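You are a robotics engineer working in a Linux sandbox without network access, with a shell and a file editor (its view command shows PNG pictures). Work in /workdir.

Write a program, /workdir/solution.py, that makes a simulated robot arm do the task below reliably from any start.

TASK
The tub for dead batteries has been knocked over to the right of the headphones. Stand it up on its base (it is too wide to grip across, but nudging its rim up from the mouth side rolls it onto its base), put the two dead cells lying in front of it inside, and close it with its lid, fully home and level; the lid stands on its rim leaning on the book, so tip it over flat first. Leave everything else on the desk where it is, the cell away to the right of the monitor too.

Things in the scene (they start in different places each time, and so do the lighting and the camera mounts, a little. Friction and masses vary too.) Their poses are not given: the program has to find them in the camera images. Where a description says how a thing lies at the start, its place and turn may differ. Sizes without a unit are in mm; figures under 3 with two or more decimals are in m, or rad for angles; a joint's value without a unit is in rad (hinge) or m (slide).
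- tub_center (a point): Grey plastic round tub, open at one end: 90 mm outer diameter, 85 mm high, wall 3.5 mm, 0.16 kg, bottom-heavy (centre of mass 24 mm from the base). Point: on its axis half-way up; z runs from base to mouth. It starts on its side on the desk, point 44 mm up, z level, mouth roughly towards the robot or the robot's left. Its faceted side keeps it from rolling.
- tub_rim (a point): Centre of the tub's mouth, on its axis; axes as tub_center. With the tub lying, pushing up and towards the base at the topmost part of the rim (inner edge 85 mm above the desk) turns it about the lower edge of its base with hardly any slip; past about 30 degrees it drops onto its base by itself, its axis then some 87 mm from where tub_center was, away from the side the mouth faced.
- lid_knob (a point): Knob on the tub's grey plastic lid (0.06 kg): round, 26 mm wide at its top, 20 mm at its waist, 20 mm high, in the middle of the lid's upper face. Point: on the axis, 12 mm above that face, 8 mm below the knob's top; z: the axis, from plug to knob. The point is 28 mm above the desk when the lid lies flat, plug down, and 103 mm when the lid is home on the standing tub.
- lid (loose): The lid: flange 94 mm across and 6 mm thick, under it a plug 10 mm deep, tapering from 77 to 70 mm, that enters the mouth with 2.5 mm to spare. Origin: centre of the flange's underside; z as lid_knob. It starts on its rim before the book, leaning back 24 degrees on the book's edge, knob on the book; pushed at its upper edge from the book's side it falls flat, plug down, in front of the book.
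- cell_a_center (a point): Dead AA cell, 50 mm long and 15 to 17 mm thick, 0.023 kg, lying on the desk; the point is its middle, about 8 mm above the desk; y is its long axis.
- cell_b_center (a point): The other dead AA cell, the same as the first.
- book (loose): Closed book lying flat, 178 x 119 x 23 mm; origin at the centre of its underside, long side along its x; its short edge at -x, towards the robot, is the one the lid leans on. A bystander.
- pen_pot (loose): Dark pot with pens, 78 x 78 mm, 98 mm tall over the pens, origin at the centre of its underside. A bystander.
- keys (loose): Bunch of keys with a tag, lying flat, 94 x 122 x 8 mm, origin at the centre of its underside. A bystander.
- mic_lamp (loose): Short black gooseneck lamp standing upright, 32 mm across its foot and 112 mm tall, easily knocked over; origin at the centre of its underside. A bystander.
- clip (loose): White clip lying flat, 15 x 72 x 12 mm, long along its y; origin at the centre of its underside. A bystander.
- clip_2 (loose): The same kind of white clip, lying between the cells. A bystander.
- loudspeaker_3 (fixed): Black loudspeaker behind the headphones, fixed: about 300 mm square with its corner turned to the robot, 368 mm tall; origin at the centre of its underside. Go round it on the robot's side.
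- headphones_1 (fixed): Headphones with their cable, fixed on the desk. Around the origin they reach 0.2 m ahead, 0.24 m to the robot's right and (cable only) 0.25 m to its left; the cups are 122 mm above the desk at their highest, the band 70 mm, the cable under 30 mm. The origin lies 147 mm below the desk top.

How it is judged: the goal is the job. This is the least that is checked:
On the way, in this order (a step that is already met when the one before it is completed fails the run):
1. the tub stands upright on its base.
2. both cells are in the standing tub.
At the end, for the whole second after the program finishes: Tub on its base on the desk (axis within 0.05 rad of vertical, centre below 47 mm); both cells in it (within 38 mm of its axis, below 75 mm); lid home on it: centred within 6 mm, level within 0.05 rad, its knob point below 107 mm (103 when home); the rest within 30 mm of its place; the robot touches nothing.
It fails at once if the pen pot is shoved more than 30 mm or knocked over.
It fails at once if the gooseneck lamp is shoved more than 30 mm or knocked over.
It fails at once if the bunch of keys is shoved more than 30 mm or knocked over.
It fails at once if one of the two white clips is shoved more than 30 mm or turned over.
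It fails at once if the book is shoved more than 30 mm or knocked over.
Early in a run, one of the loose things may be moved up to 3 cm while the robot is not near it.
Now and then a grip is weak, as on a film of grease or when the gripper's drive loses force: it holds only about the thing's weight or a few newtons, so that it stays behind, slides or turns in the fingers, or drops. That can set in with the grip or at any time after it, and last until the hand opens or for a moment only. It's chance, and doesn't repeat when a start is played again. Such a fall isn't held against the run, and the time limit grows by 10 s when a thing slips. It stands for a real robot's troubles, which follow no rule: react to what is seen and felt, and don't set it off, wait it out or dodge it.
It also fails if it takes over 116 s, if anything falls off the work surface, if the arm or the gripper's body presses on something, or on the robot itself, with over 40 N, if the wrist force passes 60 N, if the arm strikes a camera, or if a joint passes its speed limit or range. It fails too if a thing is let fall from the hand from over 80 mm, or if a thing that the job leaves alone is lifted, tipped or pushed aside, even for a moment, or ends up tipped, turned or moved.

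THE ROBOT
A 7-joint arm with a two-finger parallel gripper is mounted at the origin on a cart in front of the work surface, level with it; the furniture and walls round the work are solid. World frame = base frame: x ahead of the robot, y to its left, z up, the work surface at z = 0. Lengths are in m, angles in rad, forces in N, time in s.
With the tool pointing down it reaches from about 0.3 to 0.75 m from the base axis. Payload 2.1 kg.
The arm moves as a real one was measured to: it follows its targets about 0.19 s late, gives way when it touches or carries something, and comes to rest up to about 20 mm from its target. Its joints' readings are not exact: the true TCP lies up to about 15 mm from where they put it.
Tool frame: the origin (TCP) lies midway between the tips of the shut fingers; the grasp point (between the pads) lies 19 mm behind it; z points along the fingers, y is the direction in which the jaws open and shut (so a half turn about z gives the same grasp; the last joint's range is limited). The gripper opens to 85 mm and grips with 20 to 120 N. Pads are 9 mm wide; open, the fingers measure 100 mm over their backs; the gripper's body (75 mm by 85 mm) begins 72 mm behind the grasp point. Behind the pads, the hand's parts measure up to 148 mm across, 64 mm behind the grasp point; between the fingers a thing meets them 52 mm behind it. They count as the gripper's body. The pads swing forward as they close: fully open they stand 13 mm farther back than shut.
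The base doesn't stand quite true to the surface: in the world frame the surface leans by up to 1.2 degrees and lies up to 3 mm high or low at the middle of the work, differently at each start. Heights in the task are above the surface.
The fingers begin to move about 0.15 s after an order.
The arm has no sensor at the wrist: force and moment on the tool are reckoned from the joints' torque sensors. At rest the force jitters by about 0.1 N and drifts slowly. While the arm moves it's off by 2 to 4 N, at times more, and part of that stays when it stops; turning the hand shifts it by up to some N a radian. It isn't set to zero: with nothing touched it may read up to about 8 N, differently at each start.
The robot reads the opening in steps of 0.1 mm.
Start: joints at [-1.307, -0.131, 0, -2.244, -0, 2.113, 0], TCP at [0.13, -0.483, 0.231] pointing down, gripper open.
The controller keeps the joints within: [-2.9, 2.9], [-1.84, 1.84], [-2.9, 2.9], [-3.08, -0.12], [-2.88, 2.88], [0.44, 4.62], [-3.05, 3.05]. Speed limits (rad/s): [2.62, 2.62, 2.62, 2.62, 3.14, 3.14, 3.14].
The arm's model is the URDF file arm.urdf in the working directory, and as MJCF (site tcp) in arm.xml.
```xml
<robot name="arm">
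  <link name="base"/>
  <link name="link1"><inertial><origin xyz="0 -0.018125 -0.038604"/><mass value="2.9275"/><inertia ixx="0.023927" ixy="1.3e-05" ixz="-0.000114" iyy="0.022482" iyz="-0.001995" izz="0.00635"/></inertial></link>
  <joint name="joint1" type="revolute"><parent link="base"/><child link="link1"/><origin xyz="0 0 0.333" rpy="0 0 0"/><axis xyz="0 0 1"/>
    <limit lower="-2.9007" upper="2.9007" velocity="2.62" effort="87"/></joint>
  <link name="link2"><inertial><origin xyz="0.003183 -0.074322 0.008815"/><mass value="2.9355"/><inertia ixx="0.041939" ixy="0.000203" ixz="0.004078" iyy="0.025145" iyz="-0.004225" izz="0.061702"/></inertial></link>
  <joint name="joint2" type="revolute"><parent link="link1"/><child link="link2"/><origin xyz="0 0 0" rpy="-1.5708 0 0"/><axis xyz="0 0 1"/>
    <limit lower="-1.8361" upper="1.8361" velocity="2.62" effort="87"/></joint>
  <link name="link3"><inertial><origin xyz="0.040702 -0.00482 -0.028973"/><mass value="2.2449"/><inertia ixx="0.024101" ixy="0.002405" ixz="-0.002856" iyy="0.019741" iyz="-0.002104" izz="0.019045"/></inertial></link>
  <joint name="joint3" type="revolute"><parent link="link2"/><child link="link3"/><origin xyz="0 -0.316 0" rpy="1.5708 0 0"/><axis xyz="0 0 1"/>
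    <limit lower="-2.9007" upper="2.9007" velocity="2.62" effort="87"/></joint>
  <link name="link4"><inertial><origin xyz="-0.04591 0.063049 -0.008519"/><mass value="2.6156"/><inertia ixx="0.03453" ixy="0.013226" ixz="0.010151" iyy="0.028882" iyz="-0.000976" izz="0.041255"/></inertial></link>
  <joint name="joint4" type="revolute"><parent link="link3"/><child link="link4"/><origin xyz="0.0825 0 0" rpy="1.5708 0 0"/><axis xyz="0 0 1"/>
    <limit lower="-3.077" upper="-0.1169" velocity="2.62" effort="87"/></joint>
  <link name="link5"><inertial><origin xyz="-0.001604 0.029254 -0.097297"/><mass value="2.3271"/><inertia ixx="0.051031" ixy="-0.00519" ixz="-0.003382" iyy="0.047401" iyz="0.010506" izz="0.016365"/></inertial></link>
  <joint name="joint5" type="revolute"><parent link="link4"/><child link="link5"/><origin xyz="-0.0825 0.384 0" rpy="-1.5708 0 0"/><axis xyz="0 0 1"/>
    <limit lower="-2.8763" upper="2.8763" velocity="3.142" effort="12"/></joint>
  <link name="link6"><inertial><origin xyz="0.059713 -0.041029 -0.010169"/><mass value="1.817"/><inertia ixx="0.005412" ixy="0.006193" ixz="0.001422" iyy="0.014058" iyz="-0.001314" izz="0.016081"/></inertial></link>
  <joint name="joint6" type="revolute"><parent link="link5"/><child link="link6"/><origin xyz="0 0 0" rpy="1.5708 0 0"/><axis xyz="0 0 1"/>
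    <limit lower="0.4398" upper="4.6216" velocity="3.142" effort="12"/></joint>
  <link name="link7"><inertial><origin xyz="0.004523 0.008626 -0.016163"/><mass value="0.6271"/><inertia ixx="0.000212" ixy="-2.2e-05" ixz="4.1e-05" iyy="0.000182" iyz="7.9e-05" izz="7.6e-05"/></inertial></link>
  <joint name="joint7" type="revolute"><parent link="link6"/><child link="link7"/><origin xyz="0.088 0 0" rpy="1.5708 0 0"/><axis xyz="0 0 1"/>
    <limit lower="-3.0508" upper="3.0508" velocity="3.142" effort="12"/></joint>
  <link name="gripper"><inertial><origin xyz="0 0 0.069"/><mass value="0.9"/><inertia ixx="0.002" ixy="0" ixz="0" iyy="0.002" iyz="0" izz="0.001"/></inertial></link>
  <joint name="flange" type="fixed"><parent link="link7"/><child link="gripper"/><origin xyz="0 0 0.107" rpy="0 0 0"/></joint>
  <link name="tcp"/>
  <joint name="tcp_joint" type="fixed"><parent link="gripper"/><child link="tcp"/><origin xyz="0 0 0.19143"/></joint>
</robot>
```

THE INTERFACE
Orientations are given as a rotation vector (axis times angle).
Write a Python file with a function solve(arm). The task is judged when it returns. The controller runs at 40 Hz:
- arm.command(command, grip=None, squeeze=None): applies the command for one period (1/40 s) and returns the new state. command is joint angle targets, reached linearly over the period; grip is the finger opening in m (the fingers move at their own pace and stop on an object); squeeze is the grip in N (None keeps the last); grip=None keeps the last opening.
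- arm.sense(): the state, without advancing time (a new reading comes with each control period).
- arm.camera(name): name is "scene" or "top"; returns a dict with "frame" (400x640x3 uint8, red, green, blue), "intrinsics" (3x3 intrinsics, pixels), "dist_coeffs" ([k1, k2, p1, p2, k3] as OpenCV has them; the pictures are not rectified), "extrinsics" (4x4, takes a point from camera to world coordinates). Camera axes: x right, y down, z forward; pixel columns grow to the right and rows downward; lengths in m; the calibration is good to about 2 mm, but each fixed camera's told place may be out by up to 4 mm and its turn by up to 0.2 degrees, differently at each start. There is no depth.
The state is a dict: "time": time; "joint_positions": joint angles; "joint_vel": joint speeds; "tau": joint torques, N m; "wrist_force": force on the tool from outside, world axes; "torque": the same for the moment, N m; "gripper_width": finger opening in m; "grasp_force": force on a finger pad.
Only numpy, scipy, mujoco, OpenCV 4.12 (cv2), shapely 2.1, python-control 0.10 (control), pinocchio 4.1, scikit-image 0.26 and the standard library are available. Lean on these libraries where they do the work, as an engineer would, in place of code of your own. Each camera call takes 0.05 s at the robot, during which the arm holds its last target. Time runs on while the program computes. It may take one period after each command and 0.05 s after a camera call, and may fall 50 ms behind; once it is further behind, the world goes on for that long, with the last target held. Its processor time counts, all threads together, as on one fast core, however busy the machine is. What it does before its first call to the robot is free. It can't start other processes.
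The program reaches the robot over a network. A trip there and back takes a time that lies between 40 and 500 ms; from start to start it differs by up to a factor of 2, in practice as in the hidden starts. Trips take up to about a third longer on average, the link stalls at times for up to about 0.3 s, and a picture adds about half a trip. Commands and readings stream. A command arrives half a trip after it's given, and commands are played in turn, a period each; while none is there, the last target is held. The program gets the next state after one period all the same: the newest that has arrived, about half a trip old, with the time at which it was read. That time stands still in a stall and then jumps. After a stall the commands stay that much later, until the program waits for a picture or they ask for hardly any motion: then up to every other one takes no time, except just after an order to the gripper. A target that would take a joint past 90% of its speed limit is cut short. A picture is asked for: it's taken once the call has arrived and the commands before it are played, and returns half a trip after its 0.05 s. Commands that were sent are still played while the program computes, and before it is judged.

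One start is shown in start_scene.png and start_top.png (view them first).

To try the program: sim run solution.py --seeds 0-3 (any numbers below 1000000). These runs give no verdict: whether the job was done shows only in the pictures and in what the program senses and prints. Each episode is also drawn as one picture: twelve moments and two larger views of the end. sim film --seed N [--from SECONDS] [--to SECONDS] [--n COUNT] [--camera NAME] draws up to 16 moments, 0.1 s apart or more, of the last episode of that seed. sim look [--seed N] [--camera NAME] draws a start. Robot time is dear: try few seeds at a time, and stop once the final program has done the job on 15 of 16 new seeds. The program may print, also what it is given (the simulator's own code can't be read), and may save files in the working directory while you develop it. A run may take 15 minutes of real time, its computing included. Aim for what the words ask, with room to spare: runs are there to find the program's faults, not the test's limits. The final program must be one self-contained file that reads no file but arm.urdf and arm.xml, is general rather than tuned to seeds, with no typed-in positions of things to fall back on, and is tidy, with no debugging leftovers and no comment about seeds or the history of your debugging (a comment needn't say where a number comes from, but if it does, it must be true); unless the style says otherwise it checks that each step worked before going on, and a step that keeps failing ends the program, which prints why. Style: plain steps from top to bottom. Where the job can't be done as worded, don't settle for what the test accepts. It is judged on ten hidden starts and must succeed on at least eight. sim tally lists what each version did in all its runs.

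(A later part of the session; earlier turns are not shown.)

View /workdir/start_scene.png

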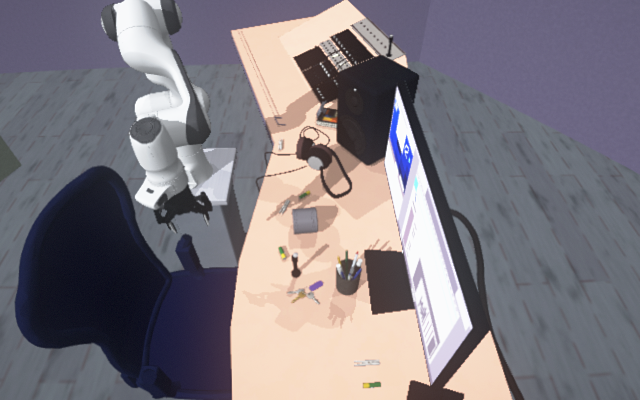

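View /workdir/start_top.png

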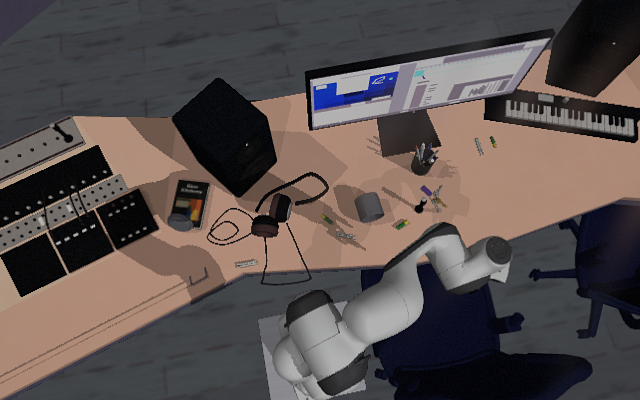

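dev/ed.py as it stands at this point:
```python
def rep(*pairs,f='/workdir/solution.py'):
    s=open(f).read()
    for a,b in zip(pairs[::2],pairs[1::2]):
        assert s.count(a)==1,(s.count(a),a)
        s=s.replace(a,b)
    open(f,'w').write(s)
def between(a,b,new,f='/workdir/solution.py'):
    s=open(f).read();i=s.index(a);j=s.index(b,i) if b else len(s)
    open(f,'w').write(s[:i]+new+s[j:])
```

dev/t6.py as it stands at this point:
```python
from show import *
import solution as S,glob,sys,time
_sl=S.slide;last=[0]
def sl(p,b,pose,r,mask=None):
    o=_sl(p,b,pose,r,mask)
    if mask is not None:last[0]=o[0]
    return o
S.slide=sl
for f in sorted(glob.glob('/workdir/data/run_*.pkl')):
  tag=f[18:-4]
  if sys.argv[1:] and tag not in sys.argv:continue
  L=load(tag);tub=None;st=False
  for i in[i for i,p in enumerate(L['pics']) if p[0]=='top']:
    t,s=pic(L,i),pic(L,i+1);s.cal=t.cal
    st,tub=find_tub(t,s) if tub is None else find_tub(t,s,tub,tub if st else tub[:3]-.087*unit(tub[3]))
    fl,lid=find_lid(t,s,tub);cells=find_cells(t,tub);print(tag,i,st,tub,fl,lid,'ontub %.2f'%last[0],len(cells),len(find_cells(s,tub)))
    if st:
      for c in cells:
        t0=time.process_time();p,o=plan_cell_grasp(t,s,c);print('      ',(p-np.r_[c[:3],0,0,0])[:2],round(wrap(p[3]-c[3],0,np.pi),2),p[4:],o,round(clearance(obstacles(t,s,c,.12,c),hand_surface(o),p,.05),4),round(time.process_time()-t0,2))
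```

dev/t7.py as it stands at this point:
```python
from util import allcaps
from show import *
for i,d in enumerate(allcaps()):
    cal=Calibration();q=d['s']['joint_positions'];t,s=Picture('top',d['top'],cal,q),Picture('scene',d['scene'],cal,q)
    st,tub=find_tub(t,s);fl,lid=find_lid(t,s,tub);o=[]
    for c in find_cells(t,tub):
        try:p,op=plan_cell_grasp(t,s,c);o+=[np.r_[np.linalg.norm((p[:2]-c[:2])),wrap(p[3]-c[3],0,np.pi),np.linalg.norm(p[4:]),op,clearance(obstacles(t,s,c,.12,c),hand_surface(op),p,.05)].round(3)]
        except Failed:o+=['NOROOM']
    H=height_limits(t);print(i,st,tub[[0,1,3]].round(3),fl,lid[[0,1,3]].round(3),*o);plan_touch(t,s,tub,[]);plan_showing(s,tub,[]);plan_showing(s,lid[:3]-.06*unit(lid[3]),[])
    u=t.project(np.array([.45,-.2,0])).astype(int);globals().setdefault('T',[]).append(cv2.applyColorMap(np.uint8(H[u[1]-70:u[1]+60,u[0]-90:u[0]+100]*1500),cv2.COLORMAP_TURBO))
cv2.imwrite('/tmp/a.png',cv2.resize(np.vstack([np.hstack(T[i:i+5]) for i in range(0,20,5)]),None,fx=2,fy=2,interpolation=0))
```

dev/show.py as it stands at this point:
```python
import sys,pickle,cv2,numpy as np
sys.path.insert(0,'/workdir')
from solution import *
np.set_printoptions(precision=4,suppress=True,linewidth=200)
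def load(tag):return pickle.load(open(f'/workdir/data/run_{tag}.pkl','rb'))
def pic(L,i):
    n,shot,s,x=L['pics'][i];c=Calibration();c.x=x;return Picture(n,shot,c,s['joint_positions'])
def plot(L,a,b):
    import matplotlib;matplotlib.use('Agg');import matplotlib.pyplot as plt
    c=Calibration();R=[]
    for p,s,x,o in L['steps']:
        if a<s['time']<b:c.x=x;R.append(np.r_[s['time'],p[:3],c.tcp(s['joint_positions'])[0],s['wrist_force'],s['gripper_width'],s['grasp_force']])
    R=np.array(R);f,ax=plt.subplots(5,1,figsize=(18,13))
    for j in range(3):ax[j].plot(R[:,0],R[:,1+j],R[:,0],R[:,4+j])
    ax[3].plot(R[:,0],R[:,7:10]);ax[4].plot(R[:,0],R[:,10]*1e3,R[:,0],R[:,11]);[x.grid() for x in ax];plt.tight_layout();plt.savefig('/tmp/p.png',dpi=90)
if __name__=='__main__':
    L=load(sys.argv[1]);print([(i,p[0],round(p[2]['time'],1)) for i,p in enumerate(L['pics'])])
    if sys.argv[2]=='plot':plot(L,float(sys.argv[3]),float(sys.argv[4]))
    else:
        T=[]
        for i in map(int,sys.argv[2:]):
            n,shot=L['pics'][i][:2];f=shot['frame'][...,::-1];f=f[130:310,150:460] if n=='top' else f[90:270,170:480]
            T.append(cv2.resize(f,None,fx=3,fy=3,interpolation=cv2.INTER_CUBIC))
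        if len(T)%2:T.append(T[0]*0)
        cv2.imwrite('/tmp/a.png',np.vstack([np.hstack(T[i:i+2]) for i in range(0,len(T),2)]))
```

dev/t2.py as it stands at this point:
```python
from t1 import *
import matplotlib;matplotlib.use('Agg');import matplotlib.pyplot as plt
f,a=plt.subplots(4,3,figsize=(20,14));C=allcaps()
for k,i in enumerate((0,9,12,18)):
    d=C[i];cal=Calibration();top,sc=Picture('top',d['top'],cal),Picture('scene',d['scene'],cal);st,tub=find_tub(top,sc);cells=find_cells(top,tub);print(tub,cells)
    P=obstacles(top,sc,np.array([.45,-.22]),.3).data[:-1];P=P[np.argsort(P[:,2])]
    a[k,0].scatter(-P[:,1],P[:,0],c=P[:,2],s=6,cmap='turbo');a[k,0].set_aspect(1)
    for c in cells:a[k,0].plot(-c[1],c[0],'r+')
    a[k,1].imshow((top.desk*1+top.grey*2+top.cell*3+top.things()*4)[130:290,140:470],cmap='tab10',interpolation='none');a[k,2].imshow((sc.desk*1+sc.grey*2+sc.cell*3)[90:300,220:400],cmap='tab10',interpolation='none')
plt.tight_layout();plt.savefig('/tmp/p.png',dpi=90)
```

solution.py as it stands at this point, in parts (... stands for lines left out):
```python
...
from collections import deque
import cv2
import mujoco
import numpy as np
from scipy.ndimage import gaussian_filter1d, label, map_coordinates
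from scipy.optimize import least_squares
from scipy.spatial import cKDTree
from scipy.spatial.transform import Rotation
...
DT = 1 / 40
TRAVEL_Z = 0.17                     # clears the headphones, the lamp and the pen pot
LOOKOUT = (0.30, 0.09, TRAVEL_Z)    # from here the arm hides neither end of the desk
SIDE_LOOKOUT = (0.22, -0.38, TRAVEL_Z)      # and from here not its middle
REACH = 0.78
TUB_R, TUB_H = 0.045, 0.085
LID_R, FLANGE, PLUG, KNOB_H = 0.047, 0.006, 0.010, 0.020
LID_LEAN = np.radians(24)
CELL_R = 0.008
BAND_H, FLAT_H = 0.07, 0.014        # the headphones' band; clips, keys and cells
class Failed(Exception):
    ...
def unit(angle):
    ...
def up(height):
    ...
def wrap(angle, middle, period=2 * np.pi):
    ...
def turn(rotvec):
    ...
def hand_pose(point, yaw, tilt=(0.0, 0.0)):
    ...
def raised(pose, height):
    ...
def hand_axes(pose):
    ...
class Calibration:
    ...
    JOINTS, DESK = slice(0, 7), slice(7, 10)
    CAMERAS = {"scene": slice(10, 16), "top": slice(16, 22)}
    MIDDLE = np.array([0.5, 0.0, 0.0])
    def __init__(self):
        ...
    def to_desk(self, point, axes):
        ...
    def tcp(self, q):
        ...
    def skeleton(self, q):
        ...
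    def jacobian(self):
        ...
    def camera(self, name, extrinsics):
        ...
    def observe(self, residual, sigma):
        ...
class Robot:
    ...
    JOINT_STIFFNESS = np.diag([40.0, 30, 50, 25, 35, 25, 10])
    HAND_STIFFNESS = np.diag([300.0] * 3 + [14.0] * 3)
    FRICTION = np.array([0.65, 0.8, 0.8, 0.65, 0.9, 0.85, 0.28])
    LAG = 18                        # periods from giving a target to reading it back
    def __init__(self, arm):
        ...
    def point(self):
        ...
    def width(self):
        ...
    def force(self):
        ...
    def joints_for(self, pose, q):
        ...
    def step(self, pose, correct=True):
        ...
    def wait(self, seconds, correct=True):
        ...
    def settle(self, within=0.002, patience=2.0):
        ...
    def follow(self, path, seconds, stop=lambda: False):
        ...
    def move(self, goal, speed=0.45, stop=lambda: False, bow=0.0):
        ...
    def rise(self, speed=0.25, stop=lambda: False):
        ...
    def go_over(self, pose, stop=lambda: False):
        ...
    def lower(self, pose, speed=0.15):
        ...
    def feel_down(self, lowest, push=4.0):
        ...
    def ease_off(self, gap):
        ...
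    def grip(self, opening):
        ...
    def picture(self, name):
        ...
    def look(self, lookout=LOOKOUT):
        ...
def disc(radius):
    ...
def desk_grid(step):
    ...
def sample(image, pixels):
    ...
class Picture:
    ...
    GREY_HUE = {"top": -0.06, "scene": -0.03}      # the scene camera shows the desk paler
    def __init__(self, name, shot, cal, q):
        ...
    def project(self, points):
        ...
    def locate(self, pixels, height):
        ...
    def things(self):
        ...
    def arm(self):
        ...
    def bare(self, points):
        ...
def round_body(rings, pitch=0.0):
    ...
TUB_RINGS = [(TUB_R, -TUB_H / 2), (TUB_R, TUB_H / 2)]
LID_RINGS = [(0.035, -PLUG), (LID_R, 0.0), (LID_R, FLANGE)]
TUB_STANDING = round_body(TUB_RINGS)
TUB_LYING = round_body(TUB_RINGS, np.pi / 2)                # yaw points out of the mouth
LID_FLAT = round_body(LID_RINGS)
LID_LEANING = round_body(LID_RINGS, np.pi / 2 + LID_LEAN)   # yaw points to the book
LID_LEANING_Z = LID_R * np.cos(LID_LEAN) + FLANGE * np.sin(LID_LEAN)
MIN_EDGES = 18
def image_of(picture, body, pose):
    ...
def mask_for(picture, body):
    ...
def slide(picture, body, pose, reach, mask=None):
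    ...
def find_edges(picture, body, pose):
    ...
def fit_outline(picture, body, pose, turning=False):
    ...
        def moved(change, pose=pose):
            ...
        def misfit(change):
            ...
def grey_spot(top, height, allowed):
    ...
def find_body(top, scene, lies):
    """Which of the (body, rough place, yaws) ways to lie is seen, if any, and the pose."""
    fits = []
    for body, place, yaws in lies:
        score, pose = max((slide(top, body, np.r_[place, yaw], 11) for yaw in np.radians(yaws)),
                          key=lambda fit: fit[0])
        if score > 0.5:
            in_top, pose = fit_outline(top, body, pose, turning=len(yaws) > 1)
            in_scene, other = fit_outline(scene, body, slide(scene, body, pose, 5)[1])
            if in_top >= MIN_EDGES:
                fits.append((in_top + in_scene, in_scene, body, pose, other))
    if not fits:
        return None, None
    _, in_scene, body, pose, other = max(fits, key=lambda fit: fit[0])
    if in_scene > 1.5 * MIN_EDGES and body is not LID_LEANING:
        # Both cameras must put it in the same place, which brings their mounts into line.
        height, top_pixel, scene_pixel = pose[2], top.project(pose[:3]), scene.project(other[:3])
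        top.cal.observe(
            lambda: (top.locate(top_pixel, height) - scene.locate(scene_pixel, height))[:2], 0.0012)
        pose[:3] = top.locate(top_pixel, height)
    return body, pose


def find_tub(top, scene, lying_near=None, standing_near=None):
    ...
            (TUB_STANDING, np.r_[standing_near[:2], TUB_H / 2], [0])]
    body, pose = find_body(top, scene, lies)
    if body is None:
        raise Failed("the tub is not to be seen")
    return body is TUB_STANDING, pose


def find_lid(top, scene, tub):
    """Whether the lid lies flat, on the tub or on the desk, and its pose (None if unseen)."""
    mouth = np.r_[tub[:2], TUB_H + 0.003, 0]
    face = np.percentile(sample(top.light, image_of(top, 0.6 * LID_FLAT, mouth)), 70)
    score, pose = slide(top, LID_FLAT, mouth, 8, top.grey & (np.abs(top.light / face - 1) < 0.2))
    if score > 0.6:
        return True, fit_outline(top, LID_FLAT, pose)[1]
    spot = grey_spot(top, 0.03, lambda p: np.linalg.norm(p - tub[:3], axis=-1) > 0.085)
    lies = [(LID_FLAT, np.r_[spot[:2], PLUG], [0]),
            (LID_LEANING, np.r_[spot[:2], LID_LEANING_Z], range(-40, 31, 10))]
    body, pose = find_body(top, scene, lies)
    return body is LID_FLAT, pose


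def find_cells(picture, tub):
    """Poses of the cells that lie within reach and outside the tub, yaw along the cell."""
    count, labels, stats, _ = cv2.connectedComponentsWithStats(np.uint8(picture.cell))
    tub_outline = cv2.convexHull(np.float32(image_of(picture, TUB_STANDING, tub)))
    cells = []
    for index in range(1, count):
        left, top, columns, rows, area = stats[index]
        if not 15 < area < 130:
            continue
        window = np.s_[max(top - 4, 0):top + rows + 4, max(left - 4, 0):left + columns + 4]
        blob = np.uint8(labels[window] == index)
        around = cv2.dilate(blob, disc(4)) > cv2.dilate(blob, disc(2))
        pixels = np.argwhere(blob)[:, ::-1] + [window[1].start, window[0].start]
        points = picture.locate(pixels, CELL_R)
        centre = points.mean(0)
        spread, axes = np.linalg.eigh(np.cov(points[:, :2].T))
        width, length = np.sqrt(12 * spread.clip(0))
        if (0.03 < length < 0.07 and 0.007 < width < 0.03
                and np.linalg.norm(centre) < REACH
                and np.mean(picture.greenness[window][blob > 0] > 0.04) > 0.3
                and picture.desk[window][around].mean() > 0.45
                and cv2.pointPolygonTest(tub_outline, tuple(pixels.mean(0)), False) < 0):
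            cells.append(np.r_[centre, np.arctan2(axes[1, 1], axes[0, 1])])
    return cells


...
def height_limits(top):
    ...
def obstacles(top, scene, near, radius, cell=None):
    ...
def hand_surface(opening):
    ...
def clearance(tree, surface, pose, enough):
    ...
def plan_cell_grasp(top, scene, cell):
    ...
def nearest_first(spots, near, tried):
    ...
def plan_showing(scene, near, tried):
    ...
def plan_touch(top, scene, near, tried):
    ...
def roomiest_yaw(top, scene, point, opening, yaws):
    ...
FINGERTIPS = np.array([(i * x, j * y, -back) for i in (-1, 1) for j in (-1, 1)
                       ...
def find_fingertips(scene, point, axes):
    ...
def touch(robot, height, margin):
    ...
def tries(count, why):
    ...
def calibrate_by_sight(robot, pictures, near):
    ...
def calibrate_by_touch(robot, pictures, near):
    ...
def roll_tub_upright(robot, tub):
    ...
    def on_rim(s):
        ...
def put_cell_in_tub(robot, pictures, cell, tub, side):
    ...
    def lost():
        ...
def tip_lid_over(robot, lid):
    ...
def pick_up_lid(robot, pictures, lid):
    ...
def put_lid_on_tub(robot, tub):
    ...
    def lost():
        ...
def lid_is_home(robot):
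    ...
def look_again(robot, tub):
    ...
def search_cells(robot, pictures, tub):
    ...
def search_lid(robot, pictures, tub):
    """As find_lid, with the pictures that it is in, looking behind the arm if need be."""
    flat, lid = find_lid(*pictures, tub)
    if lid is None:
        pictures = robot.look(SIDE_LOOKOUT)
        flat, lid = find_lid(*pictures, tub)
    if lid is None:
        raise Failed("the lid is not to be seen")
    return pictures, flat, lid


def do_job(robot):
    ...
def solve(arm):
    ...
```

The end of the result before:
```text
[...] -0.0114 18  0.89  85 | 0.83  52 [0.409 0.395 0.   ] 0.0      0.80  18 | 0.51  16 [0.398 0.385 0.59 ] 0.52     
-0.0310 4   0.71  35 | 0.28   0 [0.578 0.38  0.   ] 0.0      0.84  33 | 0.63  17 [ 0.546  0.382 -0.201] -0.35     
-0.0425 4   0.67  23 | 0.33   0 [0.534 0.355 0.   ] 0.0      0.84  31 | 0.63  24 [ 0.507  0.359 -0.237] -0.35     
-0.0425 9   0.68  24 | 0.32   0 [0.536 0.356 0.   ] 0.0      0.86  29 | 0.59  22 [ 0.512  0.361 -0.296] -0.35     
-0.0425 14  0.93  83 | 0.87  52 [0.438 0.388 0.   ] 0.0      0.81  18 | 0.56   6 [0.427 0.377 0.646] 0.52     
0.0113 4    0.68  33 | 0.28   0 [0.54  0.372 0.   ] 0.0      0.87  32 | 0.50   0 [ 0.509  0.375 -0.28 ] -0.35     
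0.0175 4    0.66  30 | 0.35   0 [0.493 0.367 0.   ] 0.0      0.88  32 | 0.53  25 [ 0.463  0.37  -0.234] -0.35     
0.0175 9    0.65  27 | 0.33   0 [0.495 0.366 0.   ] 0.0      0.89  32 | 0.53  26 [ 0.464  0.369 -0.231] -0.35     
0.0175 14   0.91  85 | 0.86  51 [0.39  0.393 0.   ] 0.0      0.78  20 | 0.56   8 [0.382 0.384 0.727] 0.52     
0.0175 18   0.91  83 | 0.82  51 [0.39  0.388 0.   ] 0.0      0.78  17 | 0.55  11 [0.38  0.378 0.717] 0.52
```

```bash
cd /workdir/dev; python - <<'E'
from ed import *
between('        if score > 0.5:\n            in_top','    if not fits:','''        in_top, pose = fit_outline(top, body, pose, turning=len(yaws) > 1)
        scene_score, other = slide(scene, body, pose, 5)
        in_scene, other = fit_outline(scene, body, other)
        worth = score + scene_score + (in_top + in_scene) / 100
        if score > 0.55 and worth > 1.25:
            fits.append((worth, in_scene, body, pose, other))
''')
between('def find_lid','def find_cells','''def find_lid(top, scene, tub):
    """Whether the lid lies flat on the desk, and its pose (None if it is not seen there)."""
    spot = grey_spot(top, 0.03, lambda p: np.linalg.norm(p - tub[:3], axis=-1) > 0.085)
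    lies = [(LID_FLAT, np.r_[spot[:2], PLUG], [0]),
            (LID_LEANING, np.r_[spot[:2], LID_LEANING_Z], range(-40, 31, 10))]
    body, pose = find_body(top, scene, lies)
    return body is LID_FLAT, pose


def find_lid_on_tub(top, tub):
    """The pose of the lid's evenly lit face over the tub's mouth, or None."""
    mouth = np.r_[tub[:2], TUB_H + 0.003, 0]
    face = np.percentile(sample(top.light, image_of(top, 0.6 * LID_FLAT, mouth)), 70)
    score, pose = slide(top, LID_FLAT, mouth, 8, top.grey & (np.abs(top.light / face - 1) < 0.2))
    return fit_outline(top, LID_FLAT, pose)[1] if score > 0.6 else None


''')
rep('''    """As find_lid, with the pictures that it is in, looking behind the arm if need be."""
    flat, lid = find_lid(*pictures, tub)
''','''    """As find_lid, with the pictures it is in; also looks on the tub and behind the arm."""
    flat, lid = find_lid(*pictures, tub)
    if lid is None:
        flat, lid = True, find_lid_on_tub(pictures[0], tub)
''')
E
python t6.py | cut -c1-120 | grep -v "^      "; python t7.py | cut -c1-65; cp ../solution.py /tmp/s.py; sed -i 's/^        if score > 0.55 and worth/        print("W",len(body),len(yaws),round(score,2),round(worth,2),end=" ")\n&/' ../solution.py; python t6.py -0.0425 0.0113 -0.0310| cut -c1-90; cp /tmp/s.py ../solution.py
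```

```text
-0.0114 0 False [ 0.4889 -0.2857  0.044   2.707 ] False [ 0.4899  0.3858  0.0454 -0.3404] ontub 0.00 2 2
-0.0114 4 False [ 0.4987 -0.2763  0.044   2.7138] False [ 0.489   0.382   0.0454 -0.3186] ontub 0.00 2 2
-0.0114 7 True [ 0.5924 -0.3317  0.0425  0.    ] False [ 0.4854  0.3816  0.0454 -0.2978] ontub 0.00 2 2
-0.0114 9 True [ 0.592  -0.3309  0.0425  0.    ] False [ 0.4819  0.3809  0.0454 -0.2689] ontub 0.00 1 1
-0.0114 11 True [ 0.5918 -0.331   0.0425  0.    ] False [ 0.4846  0.3794  0.0454 -0.2662] ontub 0.00 0 0
-0.0114 14 True [ 0.592  -0.3331  0.0425  0.    ] True [0.4088 0.397  0.01   0.    ] ontub 0.00 0 0
-0.0114 16 True [ 0.5916 -0.3325  0.0425  0.    ] True [0.4086 0.3955 0.01   0.    ] ontub 0.00 0 0
-0.0114 18 True [ 0.5916 -0.3324  0.0425  0.    ] True [0.4094 0.3949 0.01   0.    ] ontub 0.00 0 0
-0.0114 20 True [ 0.5916 -0.3324  0.0425  0.    ] True [0.4099 0.3942 0.01   0.    ] ontub 0.00 0 0
-0.0310 0 False [ 0.4901 -0.3758  0.044   2.0437] False [ 0.5463  0.3852  0.0454 -0.2014] ontub 0.00 2 2
-0.0310 4 True [ 0.5286 -0.4544  0.0425  0.    ] False [ 0.5462  0.3815  0.0454 -0.1891] ontub 0.00 2 2
-0.0310 6 True [ 0.5286 -0.4542  0.0425  0.    ] False [ 0.5467  0.3825  0.0454 -0.2149] ontub 0.00 1 1
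-0.0425 0 False [ 0.4437 -0.3358  0.044   2.5882] False [ 0.5081  0.3592  0.0454 -0.2684] ontub 0.00 2 2
-0.0425 4 False [ 0.4235 -0.3359  0.044   2.5867] False [ 0.5093  0.3595  0.0454 -0.2914] ontub 0.00 2 2
-0.0425 7 True [ 0.515  -0.3836  0.0425  0.    ] False [ 0.5086  0.3611  0.0454 -0.3061] ontub 0.00 2 2
-0.0425 9 True [ 0.5156 -0.3839  0.0425  0.    ] False [ 0.5115  0.361   0.0454 -0.2955] ontub 0.00 1 1
-0.0425 11 True [ 0.516  -0.383   0.0425  0.    ] False [ 0.5085  0.361   0.0454 -0.2813] ontub 0.00 0 0
-0.0425 14 True [ 0.5188 -0.3791  0.0425  0.    ] True [0.4386 0.3872 0.01   0.    ] ontub 0.00 0 0
-0.0425 17 True [ 0.521  -0.3791  0.0425  0.    ] False None ontub 0.00 0 0
0.0113 0 False [ 0.5187 -0.3786  0.044   1.7609] False [ 0.5081  0.3787  0.0454 -0.2726] ontub 0.00 2 2
0.0113 4 False [ 0.5123 -0.3665  0.044   1.7644] False [ 0.5096  0.3752  0.0454 -0.2797] ontub 0.00 2 2
0.0113 7 True [ 0.5211 -0.4575  0.0425  0.    ] False [ 0.5102  0.3758  0.0454 -0.2743] ontub 0.00 2 2
0.0175 0 False [ 0.4047 -0.2257  0.044   3.2044] False [ 0.4637  0.3748  0.0454 -0.243 ] ontub 0.00 2 2
0.0175 4 False [ 0.3948 -0.2487  0.044   3.2009] False [ 0.4631  0.3694  0.0454 -0.2469] ontub 0.00 2 2
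0.0175 7 True [ 0.502  -0.2488  0.0425  0.    ] False [ 0.4627  0.37    0.0454 -0.2626] ontub 0.00 2 2
0.0175 9 True [ 0.5021 -0.2498  0.0425  0.    ] False [ 0.4638  0.3691  0.0454 -0.2343] ontub 0.00 1 1
0.0175 11 True [ 0.502  -0.2498  0.0425  0.    ] False [ 0.4632  0.3695  0.0454 -0.2437] ontub 0.00 0 0
0.0175 14 True [ 0.5044 -0.2505  0.0425  0.    ] True [0.3902 0.3927 0.01   0.    ] ontub 0.00 0 0
0.0175 16 True [ 0.5042 -0.2502  0.0425  0.    ] True [0.3907 0.3903 0.01   0.    ] ontub 0.00 0 0
0.0175 18 True [ 0.5042 -0.2502  0.0425  0.    ] True [0.3897 0.388  0.01   0.    ] ontub 0.00 0 0
0.0175 20 True [ 0.5042 -0.2502  0.0425  0.    ] True [0.3907 0.385  0.01   0.    ] ontub 0.00 0 0
0 False [ 0.489 -0.286  2.712] False [ 0.484  0.385 -0.275] [0.  
1 False [ 0.405 -0.226  3.206] False [ 0.464  0.374 -0.245] [0.  
2 False [ 0.49  -0.376  2.042] False [ 0.546  0.385 -0.205] [0.  
3 False [ 0.444 -0.336  2.587] False [ 0.511  0.36  -0.296] [0.  
4 False [ 0.519 -0.379  1.759] False [ 0.508  0.379 -0.278] [0.  
5 False [ 0.596 -0.267  2.453] False [ 0.53   0.369 -0.326] [0.  
6 False [ 0.46  -0.374  2.27 ] False [ 0.53   0.377 -0.211] [ 0. 
7 False [ 0.529 -0.354  2.083] False [ 0.497  0.381 -0.066] [0.  
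8 False [ 0.515 -0.302  1.982] False [ 0.505  0.38  -0.395] [0.  
9 False [ 0.469 -0.42   1.891] False [ 0.479  0.386 -0.223] [ 0. 
10 False [ 0.467 -0.325  2.897] False [ 0.53   0.369 -0.158] [0. 
11 False [ 0.514 -0.264  2.174] False [ 0.52   0.38  -0.236] [ 0.
12 False [ 0.46  -0.206  2.258] False [ 0.461  0.394 -0.353] [0.0
13 False [ 0.507 -0.236  2.417] False [ 0.488  0.408 -0.326] [0. 
14 False [ 0.443 -0.349  2.921] False [ 0.507  0.376 -0.092] [0. 
15 False [ 0.434 -0.371  1.819] False [ 0.435  0.397 -0.26 ] [0. 
16 False [ 0.506 -0.234  2.608] False [ 0.508  0.357 -0.145] [0. 
17 False [ 0.478 -0.24   2.575] False [ 0.483  0.361 -0.153] [0. 
18 False [ 0.545 -0.297  1.969] False [ 0.53   0.369 -0.145] [0. 
19 False [ 0.495 -0.297  2.001] False [ 0.493  0.385 -0.102] [0. 
W 80 15 0.86 3.71 W 80 1 0.82 2.24 W 120 1 0.69 1.29 W 120 8 0.84 1.98 -0.0310 0 False [ 0
W 80 15 0.44 1.44 W 80 1 0.84 3.23 W 120 1 0.71 1.33 W 120 8 0.84 1.96 -0.0310 4 True [ 0.
       [0. 0.] 0.0 [0. 0.] 0.042 0.0148 0.03
       [0. 0.] 0.0 [-0.  0.] 0.042 0.0128 0.02
W 80 15 0.64 1.78 W 80 1 0.83 3.21 W 120 1 0.7 1.33 W 120 8 0.84 1.98 -0.0310 6 True [ 0.5
       [0. 0.] 0.0 [-0.  0.] 0.034 0.0165 0.02
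W 80 15 0.88 3.55 W 80 1 0.89 2.25 W 120 1 0.67 1.2 W 120 8 0.86 1.97 -0.0425 0 False [ 0.
W 80 15 0.88 3.5 W 80 1 0.28 0.66 W 120 1 0.66 1.22 W 120 8 0.85 1.98 -0.0425 4 False [ 0.
W 80 15 0.27 0.61 W 80 1 0.9 3.66 W 120 1 0.67 1.23 W 120 8 0.86 1.98 -0.0425 7 True [ 0.5
       [0. 0.] 0.0 [-0.  0.] 0.042 0.02 0.03
       [0. 0.] 0.0 [0. 0.] 0.042 0.0371 0.02
W 80 15 0.66 1.78 W 80 1 0.88 3.68 W 120 1 0.68 1.24 W 120 8 0.86 1.96 -0.0425 9 True [ 0.
       [0. 0.] 0.0 [0. 0.] 0.042 0.0371 0.02
W 80 15 0.65 1.69 W 80 1 0.85 3.6 W 120 1 0.67 1.23 W 120 8 0.87 1.99 -0.0425 11 True [ 0.
W 80 15 0.64 1.78 W 80 1 0.88 3.65 W 120 1 0.92 3.14 W 120 8 0.81 1.61 -0.0425 14 True [ 0
W 80 15 0.85 2.11 W 80 1 0.97 3.75 W 120 1 0.3 0.33 W 120 8 0.38 0.53 -0.0425 17 True [ 0.
W 80 15 0.89 3.61 W 80 1 0.79 2.4 W 120 1 0.68 1.28 W 120 8 0.87 1.74 0.0113 0 False [ 0.5
W 80 15 0.88 3.63 W 80 1 0.62 2.57 W 120 1 0.68 1.29 W 120 8 0.87 1.69 0.0113 4 False [ 0.
W 80 15 0.22 1.3 W 80 1 0.87 3.22 W 120 1 0.68 1.29 W 120 8 0.86 1.7 0.0113 7 True [ 0.521
       [0. 0.] 0.0 [-0.  0.] 0.042 0.0415 0.02
       [0. 0.] 0.0 [0. 0.] 0.042 0.0357 0.03
```

```bash
cd /workdir/dev; python - <<'E'
from show import *
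import matplotlib;matplotlib.use('Agg');import matplotlib.pyplot as plt
f,ax=plt.subplots(2,4,figsize=(22,11));c=Calibration()
for k,(tag,tub,a,b) in enumerate((('-0.0425',(.4229,-.3358,2.5923),16.5,20.6),('0.0175',(.395,-.2486,3.198),15.5,19.6),('-0.0310',(.4912,-.379,2.038),12.8,16.8),('0.0113',(.5127,-.3662,1.767),17.6,21.8))):
    R=[]
    for p,s,x,o in load(tag)['steps']:
        if a<s['time']<b:c.x=x;q=c.tcp(s['joint_positions'])[0];m=-unit(tub[2]);o=np.r_[tub[:2],0]-.0425*m;R.append([s['time'],(p[:3]-o)@m,p[2],(q-o)@m,q[2],s['grasp_force'],s['wrist_force']@m,s['wrist_force'][2]])
    R=np.array(R);ax[0,k].plot(R[:,1],R[:,2],R[:,3],R[:,4],'.');ax[0,k].set_aspect(1);ax[0,k].set_ylim(.05,.13);ax[1,k].plot(R[:,0],R[:,5:]);ax[1,k].plot(R[:,0],R[:,3]*100,'k');ax[0,k].grid();ax[1,k].grid()
plt.tight_layout();plt.savefig('/tmp/p.png',dpi=80)
E
cd ..; sim film --seed 3 --from 17.4 --to 20.4 --n 16 --camera scene
```

View /tmp/p.png

```text
picture: /workdir/pics/part_1_3.png
```

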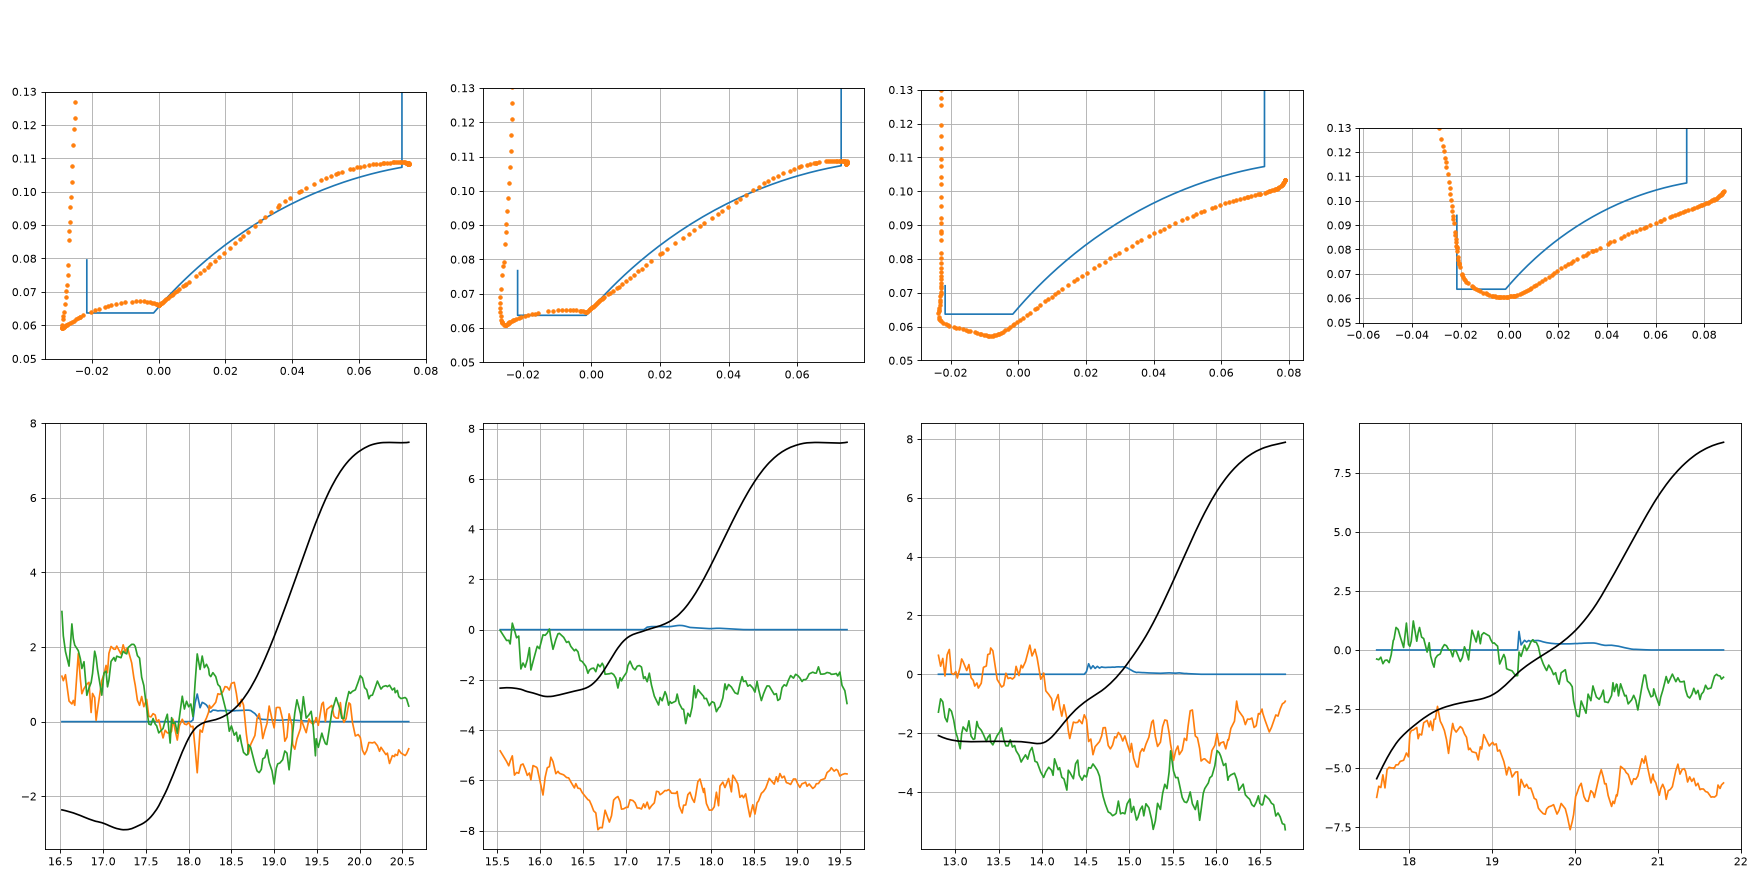

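```bash
cd /workdir/dev; python - <<'E'
from show import *
import matplotlib;matplotlib.use('Agg');import matplotlib.pyplot as plt
f,ax=plt.subplots(7,2,figsize=(22,15))
class A:
    def sense(s):return dict(joint_positions=np.array([-1.3,-.13,0,-2.2,0,2.1,0]))
for k,(tag,a,b) in enumerate((('-0.0310',9,18),('0.0113',14.8,23))):
    r=Robot(A());R=[]
    for p,s,x,o in load(tag)['steps']:
        if a<s['time']<b:r.cal.x=x;R.append(np.r_[s['time'],r.joints_for(p,s['joint_positions']),s['joint_positions']])
    R=np.array(R)
    for j in range(7):ax[j,k].plot(R[:,0]+.42,R[:,1+j],R[:,0],R[:,8+j]);ax[j,k].grid()
plt.tight_layout();plt.savefig('/tmp/p.png',dpi=80)
E
```

View /tmp/p.png

View /workdir/pics/part_1_3.png

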